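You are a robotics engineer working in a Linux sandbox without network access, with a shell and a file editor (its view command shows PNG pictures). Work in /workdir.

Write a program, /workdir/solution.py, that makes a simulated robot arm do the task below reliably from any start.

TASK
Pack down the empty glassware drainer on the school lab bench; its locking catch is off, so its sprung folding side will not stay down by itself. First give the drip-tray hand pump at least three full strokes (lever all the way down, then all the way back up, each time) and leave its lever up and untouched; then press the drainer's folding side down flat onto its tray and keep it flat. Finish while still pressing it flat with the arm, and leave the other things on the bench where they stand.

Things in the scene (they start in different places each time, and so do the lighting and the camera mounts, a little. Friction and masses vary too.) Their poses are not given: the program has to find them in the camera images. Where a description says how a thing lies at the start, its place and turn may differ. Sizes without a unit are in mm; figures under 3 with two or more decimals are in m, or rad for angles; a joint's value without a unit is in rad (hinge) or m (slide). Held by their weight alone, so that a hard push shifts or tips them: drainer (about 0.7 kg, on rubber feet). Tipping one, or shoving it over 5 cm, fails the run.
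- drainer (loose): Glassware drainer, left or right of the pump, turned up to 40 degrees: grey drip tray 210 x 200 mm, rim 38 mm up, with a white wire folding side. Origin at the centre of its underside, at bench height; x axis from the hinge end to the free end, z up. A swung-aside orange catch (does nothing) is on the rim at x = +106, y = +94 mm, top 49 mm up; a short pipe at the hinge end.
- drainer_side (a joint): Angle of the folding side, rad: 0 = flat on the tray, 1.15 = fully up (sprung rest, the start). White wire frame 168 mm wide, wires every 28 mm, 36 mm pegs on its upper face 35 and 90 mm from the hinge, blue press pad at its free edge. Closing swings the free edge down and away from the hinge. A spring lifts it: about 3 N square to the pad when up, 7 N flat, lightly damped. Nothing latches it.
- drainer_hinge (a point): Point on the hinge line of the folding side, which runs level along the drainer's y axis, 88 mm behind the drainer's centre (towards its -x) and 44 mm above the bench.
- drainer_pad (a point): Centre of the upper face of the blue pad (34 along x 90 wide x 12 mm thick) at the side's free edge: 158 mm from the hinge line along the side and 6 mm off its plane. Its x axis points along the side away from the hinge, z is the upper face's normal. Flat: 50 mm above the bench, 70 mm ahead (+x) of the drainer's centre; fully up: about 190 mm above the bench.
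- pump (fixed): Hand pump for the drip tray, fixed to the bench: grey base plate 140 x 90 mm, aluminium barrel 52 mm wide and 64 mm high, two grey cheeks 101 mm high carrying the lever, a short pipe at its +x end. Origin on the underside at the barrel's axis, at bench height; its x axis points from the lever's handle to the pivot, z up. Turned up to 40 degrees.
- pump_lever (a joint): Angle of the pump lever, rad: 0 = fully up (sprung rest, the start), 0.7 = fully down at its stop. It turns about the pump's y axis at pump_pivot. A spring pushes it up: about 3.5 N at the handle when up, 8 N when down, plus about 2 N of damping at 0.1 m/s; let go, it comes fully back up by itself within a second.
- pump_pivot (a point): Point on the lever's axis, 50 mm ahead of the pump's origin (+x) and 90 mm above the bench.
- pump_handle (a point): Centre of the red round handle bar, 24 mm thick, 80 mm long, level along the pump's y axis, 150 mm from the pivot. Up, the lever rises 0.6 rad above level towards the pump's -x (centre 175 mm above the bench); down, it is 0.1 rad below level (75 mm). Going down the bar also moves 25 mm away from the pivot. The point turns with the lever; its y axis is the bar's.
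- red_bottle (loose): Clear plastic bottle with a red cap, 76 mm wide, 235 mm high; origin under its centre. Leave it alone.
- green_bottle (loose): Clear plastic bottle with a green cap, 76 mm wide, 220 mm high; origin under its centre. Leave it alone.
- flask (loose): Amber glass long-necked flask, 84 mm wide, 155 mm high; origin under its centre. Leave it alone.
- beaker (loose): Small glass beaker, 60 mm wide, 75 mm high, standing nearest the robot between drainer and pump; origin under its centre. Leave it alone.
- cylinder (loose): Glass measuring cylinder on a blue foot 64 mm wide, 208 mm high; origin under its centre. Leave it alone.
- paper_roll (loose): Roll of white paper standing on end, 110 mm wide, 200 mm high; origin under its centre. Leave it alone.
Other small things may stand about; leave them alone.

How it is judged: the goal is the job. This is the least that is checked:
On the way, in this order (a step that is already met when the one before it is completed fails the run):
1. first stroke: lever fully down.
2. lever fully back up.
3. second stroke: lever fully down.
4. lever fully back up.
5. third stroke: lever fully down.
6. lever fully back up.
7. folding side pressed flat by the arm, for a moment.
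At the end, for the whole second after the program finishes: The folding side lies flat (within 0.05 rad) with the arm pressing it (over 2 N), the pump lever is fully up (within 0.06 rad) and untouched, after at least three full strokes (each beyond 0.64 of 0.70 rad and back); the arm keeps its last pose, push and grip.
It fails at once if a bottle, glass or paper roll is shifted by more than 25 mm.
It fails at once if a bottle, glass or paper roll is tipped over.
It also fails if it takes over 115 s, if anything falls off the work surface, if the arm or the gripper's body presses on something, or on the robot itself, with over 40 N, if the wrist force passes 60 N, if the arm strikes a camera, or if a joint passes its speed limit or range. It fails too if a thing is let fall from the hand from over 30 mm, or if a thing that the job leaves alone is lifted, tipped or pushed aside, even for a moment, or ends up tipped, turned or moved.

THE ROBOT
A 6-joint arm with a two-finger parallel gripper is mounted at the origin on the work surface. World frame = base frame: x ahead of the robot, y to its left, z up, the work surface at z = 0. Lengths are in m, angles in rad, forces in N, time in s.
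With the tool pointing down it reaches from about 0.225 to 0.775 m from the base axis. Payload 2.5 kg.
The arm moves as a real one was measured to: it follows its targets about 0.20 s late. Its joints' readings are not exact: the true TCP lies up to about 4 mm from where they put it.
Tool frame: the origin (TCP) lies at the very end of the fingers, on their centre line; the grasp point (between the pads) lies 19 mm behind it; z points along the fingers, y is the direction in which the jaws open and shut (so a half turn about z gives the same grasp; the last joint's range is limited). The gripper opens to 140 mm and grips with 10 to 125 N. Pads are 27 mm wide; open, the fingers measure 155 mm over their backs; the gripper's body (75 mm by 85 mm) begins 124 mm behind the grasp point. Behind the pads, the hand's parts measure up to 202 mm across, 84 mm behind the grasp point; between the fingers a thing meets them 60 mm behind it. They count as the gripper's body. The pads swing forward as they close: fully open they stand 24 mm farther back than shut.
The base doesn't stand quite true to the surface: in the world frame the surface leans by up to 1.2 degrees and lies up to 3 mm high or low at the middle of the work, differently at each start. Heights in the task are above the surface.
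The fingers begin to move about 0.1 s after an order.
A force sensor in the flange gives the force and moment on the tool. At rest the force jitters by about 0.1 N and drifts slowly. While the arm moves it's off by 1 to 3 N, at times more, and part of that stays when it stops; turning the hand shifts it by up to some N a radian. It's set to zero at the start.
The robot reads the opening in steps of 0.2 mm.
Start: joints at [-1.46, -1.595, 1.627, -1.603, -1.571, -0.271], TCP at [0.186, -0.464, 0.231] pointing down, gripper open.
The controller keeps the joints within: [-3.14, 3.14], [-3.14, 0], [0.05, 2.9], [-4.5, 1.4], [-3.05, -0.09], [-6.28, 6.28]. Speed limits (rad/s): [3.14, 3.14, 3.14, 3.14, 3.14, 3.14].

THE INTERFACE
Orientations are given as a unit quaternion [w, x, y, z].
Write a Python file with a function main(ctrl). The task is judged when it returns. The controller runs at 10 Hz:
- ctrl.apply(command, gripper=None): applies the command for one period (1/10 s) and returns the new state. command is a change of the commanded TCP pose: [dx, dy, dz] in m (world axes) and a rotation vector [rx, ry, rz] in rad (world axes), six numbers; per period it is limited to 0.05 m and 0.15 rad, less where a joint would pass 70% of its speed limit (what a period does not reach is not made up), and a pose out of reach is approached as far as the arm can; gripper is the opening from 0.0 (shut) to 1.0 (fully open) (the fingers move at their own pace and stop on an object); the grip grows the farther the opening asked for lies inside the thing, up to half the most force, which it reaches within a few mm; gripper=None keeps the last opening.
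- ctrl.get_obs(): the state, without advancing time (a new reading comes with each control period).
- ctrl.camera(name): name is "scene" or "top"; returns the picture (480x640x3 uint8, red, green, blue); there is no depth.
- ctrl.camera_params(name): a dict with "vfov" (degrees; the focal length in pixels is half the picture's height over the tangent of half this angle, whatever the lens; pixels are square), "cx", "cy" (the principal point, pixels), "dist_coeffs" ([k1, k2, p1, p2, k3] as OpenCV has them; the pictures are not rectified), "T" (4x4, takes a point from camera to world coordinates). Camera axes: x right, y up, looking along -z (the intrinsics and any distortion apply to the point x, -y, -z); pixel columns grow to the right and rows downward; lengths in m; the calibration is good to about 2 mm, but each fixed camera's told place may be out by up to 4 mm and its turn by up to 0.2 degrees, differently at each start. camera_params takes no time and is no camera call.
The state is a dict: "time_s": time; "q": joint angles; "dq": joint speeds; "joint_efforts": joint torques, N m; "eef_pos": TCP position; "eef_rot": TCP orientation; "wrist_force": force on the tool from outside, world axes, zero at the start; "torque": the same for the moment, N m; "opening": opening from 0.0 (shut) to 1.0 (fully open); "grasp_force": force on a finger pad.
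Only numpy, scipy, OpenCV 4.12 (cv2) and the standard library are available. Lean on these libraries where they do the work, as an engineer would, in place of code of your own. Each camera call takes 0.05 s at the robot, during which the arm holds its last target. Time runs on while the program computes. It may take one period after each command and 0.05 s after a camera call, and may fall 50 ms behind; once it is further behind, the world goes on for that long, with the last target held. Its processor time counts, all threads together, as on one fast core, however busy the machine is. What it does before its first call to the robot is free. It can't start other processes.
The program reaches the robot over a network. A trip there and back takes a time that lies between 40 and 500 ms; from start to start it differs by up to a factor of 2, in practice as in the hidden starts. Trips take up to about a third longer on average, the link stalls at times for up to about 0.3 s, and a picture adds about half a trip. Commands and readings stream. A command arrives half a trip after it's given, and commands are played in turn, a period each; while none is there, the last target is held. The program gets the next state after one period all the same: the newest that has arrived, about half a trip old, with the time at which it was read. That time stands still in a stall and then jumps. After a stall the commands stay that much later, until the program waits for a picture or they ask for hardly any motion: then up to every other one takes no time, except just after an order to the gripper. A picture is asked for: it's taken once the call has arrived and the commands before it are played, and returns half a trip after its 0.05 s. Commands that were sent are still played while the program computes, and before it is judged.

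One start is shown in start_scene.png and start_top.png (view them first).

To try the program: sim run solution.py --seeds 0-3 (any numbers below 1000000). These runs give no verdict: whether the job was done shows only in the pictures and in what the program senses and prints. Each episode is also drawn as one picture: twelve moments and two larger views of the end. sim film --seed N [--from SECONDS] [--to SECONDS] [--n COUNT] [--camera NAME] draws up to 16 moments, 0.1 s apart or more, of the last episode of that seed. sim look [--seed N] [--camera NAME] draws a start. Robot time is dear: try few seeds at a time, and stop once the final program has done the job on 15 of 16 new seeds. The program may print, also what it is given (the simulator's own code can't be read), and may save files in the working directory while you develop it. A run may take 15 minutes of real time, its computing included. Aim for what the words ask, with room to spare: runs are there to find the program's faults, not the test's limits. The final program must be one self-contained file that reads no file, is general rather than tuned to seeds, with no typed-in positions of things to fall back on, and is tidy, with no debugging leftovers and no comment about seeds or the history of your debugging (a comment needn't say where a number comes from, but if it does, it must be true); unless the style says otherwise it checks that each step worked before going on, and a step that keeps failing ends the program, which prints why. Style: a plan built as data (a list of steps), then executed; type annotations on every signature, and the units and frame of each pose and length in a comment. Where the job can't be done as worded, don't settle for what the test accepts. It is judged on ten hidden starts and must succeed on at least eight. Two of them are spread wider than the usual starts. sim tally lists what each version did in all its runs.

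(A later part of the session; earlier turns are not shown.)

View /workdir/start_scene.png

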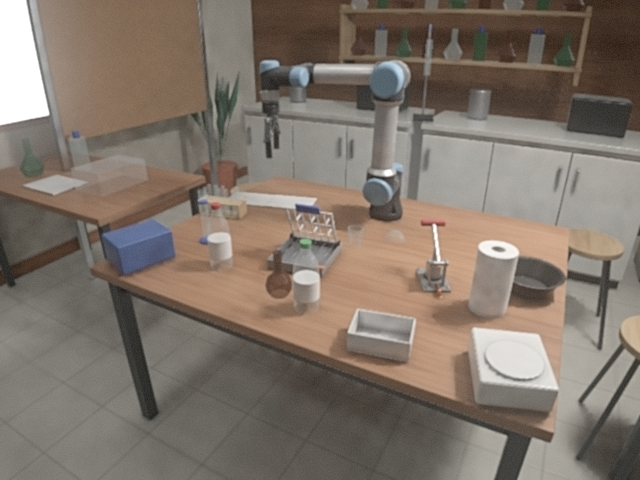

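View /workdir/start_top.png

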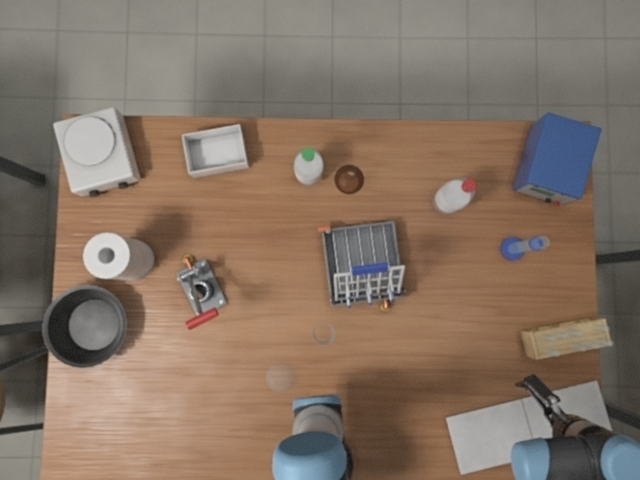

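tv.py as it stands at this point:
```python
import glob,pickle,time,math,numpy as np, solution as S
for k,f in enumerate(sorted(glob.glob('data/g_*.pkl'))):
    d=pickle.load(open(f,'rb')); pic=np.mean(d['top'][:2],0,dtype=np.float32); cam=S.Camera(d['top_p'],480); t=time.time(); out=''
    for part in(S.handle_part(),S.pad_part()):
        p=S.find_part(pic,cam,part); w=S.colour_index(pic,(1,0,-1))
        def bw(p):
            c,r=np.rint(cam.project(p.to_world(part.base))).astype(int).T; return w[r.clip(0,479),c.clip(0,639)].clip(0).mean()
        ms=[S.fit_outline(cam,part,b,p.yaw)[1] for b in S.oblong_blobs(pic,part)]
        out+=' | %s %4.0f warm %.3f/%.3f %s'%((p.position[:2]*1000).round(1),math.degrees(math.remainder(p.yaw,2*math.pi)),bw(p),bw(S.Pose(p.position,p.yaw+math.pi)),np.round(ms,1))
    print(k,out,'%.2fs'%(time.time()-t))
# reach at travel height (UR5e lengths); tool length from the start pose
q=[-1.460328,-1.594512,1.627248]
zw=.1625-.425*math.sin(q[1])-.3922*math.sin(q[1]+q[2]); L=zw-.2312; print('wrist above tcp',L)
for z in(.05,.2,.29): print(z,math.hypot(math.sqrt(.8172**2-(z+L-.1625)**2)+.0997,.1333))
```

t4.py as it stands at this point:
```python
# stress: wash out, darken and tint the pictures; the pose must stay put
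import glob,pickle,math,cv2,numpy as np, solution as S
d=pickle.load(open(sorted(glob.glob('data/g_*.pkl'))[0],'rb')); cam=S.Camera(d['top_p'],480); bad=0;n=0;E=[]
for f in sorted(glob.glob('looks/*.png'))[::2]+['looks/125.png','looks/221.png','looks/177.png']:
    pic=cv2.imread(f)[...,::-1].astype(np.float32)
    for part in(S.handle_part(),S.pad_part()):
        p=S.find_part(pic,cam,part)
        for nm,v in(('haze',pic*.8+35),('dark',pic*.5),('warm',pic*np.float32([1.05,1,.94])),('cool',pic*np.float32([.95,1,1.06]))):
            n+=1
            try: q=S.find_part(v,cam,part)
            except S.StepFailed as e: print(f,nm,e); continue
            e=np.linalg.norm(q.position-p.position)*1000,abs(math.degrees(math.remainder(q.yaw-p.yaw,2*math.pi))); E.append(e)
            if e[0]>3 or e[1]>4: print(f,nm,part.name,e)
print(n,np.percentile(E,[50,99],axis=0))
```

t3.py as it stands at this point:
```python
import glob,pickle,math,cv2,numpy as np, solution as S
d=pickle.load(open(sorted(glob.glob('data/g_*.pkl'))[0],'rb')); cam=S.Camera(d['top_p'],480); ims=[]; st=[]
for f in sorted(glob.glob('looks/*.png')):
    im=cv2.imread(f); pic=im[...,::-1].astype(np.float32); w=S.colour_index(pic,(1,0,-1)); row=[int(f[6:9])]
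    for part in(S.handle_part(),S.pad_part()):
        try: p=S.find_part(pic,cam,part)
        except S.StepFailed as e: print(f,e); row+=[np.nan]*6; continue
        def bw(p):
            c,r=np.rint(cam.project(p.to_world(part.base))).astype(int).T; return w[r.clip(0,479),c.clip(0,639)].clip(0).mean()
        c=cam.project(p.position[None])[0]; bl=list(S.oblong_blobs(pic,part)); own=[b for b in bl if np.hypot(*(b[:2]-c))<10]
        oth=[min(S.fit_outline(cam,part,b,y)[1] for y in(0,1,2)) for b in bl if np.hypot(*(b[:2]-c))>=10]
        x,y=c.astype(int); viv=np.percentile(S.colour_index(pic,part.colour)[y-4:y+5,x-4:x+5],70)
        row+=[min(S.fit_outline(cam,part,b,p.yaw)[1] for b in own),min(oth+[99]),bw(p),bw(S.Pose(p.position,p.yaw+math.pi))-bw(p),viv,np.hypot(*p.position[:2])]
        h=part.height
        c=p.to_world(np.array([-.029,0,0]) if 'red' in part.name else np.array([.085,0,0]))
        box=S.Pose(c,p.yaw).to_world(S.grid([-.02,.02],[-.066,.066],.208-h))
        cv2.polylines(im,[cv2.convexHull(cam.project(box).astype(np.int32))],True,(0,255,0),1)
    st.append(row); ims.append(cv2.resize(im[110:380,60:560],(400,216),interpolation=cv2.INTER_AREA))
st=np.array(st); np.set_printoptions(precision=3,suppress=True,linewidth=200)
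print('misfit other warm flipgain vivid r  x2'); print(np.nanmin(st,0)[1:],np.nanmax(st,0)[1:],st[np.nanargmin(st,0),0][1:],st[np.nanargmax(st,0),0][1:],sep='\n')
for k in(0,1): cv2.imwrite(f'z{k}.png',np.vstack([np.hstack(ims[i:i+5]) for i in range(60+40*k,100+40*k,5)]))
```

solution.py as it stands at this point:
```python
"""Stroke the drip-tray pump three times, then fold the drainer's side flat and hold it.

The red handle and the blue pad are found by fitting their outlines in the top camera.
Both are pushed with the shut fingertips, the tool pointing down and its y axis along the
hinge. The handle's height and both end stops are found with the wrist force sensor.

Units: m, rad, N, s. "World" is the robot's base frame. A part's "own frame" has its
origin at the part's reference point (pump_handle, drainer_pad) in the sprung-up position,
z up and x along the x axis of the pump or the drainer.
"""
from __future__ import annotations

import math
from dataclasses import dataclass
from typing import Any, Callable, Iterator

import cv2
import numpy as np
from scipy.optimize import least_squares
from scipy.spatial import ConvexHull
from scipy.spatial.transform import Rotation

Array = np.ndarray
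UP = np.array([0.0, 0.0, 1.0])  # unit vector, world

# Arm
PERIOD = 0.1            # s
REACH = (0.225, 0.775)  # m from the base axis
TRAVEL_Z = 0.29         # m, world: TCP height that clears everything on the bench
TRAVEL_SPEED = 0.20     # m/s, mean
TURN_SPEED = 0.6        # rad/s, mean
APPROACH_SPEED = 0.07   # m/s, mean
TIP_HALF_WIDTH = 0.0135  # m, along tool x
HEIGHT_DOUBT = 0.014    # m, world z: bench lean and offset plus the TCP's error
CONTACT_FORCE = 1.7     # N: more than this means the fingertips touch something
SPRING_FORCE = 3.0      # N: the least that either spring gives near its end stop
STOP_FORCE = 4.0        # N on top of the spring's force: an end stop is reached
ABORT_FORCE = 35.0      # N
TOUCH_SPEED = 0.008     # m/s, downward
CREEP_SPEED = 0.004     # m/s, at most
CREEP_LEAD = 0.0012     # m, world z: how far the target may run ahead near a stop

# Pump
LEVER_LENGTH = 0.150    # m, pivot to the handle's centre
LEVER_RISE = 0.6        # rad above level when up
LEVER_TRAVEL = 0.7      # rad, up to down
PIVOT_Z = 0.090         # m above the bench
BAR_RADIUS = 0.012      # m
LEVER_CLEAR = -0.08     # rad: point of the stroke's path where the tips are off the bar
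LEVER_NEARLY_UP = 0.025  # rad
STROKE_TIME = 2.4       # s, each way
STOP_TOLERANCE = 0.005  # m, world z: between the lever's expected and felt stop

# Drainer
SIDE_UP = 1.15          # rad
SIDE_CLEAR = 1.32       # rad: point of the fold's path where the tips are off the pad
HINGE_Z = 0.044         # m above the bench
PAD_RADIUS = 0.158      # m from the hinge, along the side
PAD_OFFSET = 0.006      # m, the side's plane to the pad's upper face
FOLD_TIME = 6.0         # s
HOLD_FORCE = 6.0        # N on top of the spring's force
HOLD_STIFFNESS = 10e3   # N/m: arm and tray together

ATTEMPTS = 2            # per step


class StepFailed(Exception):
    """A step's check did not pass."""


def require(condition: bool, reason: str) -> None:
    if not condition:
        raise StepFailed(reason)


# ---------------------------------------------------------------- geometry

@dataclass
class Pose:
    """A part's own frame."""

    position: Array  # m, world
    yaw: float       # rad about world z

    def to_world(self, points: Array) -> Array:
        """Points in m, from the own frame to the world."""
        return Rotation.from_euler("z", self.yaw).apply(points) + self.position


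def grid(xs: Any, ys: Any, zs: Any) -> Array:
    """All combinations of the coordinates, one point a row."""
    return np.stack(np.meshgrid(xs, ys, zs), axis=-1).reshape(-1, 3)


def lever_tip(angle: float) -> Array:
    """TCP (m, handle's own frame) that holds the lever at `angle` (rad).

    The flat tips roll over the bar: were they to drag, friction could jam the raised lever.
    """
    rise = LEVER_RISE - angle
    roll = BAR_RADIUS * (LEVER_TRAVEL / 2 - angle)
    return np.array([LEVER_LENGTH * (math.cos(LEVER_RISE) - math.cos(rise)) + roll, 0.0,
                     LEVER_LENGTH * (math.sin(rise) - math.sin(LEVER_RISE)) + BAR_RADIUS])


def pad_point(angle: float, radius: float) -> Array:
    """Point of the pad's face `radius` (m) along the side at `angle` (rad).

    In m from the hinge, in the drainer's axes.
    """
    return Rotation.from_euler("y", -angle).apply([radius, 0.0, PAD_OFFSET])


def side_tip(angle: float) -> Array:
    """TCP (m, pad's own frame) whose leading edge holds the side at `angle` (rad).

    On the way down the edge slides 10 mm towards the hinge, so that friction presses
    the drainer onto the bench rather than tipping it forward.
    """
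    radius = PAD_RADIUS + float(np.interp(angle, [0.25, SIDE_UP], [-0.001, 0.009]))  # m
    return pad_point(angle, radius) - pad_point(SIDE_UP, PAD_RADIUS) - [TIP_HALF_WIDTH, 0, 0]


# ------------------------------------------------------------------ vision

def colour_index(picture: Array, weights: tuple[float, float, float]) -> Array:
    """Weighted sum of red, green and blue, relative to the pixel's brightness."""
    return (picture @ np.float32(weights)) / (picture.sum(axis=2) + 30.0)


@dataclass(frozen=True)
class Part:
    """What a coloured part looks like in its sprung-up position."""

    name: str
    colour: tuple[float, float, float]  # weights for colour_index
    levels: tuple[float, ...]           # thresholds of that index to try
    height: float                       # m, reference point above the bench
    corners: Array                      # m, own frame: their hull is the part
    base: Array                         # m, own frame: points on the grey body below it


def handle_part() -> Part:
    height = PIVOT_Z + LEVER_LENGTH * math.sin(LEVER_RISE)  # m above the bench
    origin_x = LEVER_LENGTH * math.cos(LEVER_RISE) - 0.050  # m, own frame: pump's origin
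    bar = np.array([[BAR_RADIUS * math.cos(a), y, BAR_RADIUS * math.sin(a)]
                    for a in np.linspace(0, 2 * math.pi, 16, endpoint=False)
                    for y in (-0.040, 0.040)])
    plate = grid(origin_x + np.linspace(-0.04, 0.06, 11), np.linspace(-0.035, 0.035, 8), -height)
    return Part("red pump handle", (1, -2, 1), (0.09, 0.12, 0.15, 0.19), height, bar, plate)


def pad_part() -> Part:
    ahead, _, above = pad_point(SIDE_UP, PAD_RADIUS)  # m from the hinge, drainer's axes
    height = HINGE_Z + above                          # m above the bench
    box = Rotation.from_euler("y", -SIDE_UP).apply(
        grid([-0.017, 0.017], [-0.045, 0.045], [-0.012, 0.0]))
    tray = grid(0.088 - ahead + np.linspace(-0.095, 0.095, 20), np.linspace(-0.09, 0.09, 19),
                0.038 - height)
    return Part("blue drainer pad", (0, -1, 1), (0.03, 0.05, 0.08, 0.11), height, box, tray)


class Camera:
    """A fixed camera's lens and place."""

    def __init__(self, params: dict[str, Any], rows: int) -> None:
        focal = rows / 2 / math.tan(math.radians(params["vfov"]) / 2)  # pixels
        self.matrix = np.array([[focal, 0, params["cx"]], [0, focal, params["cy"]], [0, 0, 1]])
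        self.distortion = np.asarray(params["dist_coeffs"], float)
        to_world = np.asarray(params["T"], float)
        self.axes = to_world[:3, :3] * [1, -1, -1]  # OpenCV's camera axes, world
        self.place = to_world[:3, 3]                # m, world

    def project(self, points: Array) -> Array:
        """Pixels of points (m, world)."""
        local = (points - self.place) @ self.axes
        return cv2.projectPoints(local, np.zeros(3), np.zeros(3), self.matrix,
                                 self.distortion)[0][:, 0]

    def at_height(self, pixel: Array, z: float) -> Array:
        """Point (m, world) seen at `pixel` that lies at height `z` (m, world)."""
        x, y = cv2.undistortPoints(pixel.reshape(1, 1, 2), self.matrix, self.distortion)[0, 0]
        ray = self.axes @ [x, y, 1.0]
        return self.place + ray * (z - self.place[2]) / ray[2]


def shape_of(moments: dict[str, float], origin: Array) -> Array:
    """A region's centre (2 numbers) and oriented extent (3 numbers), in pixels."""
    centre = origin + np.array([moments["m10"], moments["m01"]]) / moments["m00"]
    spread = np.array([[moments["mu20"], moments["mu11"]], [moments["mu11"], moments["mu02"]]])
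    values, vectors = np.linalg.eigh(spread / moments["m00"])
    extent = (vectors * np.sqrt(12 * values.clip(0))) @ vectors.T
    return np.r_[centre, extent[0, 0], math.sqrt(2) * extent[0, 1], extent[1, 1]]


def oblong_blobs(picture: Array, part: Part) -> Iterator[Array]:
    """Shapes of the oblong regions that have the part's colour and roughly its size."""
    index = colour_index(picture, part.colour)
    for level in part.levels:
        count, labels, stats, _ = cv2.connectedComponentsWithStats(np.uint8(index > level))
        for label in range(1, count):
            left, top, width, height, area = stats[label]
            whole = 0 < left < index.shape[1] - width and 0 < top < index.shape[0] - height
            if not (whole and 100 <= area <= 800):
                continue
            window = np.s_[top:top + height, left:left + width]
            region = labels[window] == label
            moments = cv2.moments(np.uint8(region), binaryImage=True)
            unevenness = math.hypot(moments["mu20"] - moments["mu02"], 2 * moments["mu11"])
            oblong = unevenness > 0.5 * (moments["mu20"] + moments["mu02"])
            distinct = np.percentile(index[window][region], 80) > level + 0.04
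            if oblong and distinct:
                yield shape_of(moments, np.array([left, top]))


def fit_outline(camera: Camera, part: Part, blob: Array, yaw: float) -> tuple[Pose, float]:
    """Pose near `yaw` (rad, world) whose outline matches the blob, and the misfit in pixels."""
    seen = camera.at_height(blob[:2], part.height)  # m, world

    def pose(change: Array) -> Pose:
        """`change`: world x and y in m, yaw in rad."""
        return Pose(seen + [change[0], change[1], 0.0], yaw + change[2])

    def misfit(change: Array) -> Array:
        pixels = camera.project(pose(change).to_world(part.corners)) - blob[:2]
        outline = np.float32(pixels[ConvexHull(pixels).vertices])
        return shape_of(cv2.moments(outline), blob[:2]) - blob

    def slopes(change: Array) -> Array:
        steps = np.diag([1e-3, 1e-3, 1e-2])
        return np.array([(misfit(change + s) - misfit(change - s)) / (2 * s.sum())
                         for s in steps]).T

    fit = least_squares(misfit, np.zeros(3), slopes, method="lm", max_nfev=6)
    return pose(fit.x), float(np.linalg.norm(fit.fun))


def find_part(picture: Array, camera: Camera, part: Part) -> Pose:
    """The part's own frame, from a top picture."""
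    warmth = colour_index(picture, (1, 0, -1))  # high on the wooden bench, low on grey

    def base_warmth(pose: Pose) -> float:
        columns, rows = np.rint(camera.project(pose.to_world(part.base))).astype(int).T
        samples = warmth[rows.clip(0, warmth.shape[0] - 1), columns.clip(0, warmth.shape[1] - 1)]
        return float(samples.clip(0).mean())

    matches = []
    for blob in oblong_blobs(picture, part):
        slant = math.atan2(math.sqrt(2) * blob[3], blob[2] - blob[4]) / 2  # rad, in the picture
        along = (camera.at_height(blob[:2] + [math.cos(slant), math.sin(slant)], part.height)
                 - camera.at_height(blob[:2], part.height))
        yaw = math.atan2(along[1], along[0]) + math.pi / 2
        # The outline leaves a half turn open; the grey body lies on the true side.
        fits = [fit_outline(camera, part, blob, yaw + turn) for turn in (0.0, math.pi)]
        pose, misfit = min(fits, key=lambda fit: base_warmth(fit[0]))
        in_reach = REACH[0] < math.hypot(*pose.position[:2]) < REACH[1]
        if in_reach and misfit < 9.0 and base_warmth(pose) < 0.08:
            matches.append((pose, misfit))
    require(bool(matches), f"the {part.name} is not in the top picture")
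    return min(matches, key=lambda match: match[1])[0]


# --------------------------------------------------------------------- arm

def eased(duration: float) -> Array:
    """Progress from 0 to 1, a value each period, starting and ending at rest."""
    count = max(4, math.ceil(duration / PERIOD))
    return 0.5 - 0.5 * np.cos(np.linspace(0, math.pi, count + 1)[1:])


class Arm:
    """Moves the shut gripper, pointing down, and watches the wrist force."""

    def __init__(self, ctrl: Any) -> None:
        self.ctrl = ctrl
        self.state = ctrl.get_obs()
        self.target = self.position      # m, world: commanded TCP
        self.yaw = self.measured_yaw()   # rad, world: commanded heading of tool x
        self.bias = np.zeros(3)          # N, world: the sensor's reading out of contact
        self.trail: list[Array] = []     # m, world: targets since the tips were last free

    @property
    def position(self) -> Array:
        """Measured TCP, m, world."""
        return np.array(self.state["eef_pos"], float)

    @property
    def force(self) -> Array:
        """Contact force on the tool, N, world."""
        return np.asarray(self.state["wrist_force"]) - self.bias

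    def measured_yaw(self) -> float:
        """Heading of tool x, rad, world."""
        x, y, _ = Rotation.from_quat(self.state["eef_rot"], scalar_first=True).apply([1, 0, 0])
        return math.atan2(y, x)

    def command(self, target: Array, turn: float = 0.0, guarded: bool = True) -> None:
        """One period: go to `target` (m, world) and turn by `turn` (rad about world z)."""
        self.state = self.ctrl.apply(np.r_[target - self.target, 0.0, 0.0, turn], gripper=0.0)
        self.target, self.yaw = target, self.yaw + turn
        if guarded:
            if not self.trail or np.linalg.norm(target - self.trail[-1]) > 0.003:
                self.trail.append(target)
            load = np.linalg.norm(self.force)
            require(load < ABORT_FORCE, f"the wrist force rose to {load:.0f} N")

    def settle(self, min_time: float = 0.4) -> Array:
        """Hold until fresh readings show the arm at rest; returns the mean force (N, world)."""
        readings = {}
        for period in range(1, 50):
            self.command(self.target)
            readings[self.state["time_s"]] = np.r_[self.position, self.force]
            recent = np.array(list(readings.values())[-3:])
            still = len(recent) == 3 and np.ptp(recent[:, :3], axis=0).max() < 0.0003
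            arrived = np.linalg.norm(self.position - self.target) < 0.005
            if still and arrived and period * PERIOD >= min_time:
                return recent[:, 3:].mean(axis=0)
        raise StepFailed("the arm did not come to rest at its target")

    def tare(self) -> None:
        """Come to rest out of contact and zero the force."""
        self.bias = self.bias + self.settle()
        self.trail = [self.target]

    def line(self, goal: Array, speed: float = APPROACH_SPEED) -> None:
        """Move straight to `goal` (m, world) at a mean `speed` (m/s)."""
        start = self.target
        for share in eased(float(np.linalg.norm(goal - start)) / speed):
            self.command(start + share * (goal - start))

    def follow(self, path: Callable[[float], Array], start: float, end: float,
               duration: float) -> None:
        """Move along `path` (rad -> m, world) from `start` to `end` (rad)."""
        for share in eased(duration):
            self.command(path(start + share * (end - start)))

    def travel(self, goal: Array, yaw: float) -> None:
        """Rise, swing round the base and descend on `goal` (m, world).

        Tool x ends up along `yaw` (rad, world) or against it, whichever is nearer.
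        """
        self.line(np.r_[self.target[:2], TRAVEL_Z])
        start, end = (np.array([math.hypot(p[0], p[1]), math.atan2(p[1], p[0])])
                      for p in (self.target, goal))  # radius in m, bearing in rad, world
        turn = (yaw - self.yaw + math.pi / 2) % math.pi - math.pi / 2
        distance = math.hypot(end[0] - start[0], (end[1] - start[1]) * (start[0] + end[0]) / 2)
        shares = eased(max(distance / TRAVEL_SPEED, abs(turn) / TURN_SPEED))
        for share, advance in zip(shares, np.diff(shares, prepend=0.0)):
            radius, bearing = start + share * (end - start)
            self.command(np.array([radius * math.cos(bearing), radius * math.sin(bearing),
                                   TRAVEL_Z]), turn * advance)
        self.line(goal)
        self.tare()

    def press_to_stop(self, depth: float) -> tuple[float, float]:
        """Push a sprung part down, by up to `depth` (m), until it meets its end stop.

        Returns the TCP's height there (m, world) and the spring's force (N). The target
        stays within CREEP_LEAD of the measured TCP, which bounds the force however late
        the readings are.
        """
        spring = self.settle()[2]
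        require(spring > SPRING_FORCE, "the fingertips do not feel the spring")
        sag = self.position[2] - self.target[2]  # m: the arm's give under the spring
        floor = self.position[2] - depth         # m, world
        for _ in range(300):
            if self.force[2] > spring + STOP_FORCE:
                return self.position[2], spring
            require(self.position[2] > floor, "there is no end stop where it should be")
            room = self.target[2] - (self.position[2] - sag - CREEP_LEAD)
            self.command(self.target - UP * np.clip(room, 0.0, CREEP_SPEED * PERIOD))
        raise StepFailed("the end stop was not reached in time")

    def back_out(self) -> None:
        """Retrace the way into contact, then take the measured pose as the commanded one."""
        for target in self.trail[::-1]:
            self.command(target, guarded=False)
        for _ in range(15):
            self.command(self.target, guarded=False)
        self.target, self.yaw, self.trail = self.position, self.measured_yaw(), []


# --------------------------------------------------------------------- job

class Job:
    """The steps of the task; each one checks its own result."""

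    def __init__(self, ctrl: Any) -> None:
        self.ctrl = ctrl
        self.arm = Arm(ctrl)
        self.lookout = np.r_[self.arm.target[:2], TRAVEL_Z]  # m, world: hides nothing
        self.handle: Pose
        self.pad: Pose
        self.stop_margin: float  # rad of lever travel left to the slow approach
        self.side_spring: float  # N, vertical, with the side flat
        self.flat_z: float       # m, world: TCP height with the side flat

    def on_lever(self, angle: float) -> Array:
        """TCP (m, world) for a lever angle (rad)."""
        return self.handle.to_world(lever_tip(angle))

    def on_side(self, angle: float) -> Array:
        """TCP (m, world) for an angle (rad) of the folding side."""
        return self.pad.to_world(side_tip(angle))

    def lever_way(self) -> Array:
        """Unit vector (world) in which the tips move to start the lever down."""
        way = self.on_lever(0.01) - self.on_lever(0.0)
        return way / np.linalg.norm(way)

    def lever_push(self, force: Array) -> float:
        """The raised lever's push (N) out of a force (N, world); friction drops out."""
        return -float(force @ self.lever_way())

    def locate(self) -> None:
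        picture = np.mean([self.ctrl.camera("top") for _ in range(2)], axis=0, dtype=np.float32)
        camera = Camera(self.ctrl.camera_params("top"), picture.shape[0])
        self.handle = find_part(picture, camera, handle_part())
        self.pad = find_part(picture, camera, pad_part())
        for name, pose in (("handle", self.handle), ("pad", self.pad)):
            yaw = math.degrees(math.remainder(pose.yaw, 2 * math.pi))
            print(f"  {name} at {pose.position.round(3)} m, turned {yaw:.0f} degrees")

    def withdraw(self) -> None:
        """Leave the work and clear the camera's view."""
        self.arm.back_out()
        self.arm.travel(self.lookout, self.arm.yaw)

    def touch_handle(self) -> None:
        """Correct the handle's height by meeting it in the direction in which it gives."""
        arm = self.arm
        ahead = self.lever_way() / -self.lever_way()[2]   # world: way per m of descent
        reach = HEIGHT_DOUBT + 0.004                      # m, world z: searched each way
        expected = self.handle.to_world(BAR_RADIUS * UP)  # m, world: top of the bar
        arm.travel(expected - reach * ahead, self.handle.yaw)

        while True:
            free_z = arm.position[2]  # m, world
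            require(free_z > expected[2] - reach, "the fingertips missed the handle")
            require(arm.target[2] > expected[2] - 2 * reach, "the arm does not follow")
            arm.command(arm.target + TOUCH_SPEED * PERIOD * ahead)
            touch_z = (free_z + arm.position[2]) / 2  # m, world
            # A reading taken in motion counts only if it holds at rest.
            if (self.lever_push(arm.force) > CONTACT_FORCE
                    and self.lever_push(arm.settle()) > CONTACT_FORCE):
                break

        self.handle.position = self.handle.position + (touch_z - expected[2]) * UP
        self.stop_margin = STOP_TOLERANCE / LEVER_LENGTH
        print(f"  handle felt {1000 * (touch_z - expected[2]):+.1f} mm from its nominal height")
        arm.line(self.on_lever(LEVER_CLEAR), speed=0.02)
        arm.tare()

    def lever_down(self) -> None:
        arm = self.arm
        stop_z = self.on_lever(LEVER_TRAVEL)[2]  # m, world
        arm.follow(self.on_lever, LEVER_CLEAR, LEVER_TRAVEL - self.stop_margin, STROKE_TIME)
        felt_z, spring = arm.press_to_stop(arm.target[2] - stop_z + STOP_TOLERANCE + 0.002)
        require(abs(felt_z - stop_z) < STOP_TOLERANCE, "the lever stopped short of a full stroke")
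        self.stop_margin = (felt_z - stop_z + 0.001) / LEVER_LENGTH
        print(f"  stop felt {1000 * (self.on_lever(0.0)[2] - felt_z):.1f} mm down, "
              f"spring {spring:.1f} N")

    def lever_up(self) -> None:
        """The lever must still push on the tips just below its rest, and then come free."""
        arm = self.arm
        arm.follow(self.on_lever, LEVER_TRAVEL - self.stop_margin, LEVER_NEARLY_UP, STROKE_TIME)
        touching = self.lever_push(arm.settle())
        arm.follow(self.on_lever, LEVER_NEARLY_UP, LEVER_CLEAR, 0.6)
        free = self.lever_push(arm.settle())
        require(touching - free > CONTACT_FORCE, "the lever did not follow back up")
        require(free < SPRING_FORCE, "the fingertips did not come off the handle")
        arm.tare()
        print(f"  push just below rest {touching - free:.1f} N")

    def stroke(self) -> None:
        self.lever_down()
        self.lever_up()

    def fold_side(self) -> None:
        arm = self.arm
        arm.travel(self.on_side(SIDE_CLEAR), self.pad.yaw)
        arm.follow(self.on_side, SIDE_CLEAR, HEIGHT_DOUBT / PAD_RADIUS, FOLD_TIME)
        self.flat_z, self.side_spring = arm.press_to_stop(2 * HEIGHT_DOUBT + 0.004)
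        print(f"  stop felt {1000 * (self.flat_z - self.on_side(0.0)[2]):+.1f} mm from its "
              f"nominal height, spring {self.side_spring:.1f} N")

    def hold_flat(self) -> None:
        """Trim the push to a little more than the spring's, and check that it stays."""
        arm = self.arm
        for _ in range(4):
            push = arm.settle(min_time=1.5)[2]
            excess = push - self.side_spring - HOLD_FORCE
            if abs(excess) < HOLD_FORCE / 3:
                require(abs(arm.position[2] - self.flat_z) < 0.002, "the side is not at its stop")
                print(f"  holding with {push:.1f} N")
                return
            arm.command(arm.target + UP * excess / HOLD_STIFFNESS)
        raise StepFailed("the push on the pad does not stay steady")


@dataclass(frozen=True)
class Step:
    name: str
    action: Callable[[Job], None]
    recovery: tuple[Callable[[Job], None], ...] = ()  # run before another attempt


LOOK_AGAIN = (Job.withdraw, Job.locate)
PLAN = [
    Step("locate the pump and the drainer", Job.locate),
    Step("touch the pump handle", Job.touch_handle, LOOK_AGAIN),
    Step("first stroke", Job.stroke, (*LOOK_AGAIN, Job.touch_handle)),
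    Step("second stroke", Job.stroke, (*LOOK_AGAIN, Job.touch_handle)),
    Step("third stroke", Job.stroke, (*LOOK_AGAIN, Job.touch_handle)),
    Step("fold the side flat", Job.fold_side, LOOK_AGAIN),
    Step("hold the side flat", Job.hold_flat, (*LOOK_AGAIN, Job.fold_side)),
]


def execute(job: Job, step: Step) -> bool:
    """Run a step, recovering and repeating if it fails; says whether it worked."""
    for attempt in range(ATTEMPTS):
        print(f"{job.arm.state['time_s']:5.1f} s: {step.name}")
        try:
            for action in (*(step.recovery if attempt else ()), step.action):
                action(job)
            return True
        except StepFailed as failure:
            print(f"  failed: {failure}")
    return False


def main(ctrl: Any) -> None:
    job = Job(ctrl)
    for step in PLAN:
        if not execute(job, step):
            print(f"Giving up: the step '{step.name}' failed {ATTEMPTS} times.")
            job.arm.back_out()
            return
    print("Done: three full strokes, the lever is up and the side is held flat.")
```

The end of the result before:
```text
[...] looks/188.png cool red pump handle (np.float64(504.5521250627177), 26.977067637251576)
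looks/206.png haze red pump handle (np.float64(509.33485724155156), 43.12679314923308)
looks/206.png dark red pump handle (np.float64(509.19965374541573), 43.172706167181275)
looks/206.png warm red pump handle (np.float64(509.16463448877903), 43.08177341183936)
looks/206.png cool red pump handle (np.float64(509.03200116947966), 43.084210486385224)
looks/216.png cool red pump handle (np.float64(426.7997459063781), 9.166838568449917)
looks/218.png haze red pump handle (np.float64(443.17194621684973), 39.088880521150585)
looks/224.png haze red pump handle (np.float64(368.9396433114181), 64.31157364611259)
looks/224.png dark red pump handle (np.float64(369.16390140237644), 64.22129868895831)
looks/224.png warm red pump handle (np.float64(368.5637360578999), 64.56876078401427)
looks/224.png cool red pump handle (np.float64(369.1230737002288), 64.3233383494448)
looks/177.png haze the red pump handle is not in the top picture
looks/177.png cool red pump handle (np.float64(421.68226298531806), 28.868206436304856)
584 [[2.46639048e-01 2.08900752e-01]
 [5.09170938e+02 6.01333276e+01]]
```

```bash
cd /workdir; python3 - <<'E'
s=open('solution.py').read()
def rep(a,b):
    global s
    assert s.count(a)==1,a
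    s=s.replace(a,b)
rep('''@dataclass(frozen=True)
class Part:''','''def warmth(picture: Array) -> Array:
    """High on the wooden bench, near zero on grey, negative on blue."""
    return colour_index(picture, (1, 0, -1))


def redness(picture: Array) -> Array:
    """High on red, low on the bench's brown."""
    return np.minimum(colour_index(picture, (1, -2, 1)), warmth(picture))


def blueness(picture: Array) -> Array:
    """High on deep blue, low on the arm's pale blue caps."""
    return np.minimum(colour_index(picture, (0, -1, 1)), -warmth(picture))


@dataclass(frozen=True)
class Part:''')
a=s.index("    colour: tuple[float"); b=s.index("def handle_part")
s=s[:a]+'''    colour: Callable[[Array], Array]  # picture -> index that is high on the part
    levels: tuple[float, ...]         # thresholds of that index to try
    height: float                     # m, reference point above the bench
    corners: Array                    # m, own frame: their hull is the part
    base: Array                       # m, own frame: points on the grey body below it


'''+s[b:]
rep('handle", (1, -2, 1), (0.09,','handle", redness, (0.07, 0.09,')
rep('pad", (0, -1, 1),','pad", blueness,')
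rep('index = colour_index(picture, part.colour)','index = part.colour(picture)')
rep('''    warmth = colour_index(picture, (1, 0, -1))  # high on the wooden bench, low on grey
''','''    warm = warmth(picture)
''')
rep('warmth[rows.clip(0, warmth.shape[0] - 1), columns.clip(0, warmth.shape[1] - 1)]','warm[rows.clip(0, warm.shape[0] - 1), columns.clip(0, warm.shape[1] - 1)]')
open('solution.py','w').write(s)
E
sed -i 's/S.colour_index(pic,part.colour)/part.colour(pic)/' t3.py; (python3 t3.py; python3 tv.py | head -14) > o1 & python3 t4.py > o2; wait; cat o1 o2
```

```text
misfit other warm flipgain vivid r  x2
[ 0.08  34.91   0.     0.114  0.165  0.406  0.361  7.377  0.     0.03   0.115  0.471]
[ 2.076 99.     0.043  0.192  0.327  0.681  2.23  99.     0.021  0.051  0.253  0.699]
[147. 201. 147. 214. 177. 174. 200. 216. 108. 221. 221. 148.]
[139. 100. 214. 150. 123. 111. 151. 100. 173. 128. 189. 177.]
0  | [ 477.7 -197.8]   10 warm 0.002/0.184 [3.7 2.1 1.2 2.2 3.1] | [583.5 233.7]  -48 warm 0.002/0.044 [3.5 1.8 1.  3.3] 0.24s
1  | [404.  323.2]    6 warm 0.002/0.169 [4.1 2.8 1.1 0.7 3.2] | [ 556.  -172.1]   48 warm 0.003/0.040 [2.6 1.4 4.1 6.9] 0.21s
2  | [521.4 164.6]  -28 warm 0.003/0.156 [2.2 1.2 1.2 2.1 3.9] | [ 559.7 -306.6]    6 warm 0.002/0.041 [2.  1.4 3.2 5.1] 0.24s
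3  | [555.  -86.7]  -20 warm 0.010/0.191 [2.5 1.3 1.1 1.9 3.9] | [473.2 296.4]  -19 warm 0.003/0.043 [3.2 1.3 0.8 3. ] 0.22s
4  | [619.4 220.7]  -51 warm 0.004/0.157 [2.3 1.7 2.1 2.6 4.2] | [ 475.1 -279. ]  -32 warm 0.002/0.040 [3.1 0.9 1.6 3.7] 0.23s
5  | [ 526.1 -273.5]  -12 warm 0.010/0.166 [2.6 1.5 1.3 2.4 4.1] | [484.1 174. ]  -20 warm 0.004/0.044 [3.6 1.5 1.1 3.5] 0.21s
6  | [547.6 152.9]   11 warm 0.014/0.156 [2.9 1.8 0.9 1.4 3.3] | [ 473.1 -250.4]  -35 warm 0.002/0.038 [3.9 1.9 0.7 2.4] 0.22s
7  | [ 482.7 -110.9]   -5 warm 0.017/0.172 [2.  1.  1.4 2.6 5.1] | [438. 305.]   -2 warm 0.005/0.041 [7.8 3.  1.4 2.2 4.2] 0.25s
8  | [409.6 138.3]   35 warm 0.006/0.167 [2.1 0.8 1.5 3.2] | [ 446.9 -230. ]   24 warm 0.009/0.042 [1.8 1.9 3.2 5.5] 0.20s
9  | [ 337.3 -292. ]  -28 warm 0.003/0.155 [2.5 1.5 1.  1.8 3.7] | [496.4 156.4]    5 warm 0.003/0.039 [2.  0.2 2.2 3.8] 0.22s
10  | [ 423.6 -163.8]  -58 warm 0.021/0.188 [2.2 1.  1.2 2.5 4.1] | [654.  163.5]  -67 warm 0.003/0.047 [3.8 8.6 2.  0.8 3. ] 0.24s
11  | [ 405.8 -322.6]   31 warm 0.007/0.183 [3.  1.5 1.  2.3 3.9] | [443.5 183.5]  -25 warm 0.007/0.042 [8.4 2.8 1.7 2.4 4.2] 0.24s
12  | [657.5 235.6]  -65 warm 0.008/0.156 [2.8 1.5 1.4 2.4 4.5] | [ 444.6 -198.4]  -44 warm 0.004/0.038 [3.2 1.2 1.5 3.5] 0.23s
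13  | [513.  289.5]  -41 warm 0.004/0.180 [3.  1.5 1.3 2.2 3.9] | [ 462.5 -243.5]  -36 warm 0.003/0.044 [8.4 2.4 0.2 1.9 3.8] 0.24s
584 [[0.27869768 0.20801944]
 [1.13063435 1.09864156]]
```

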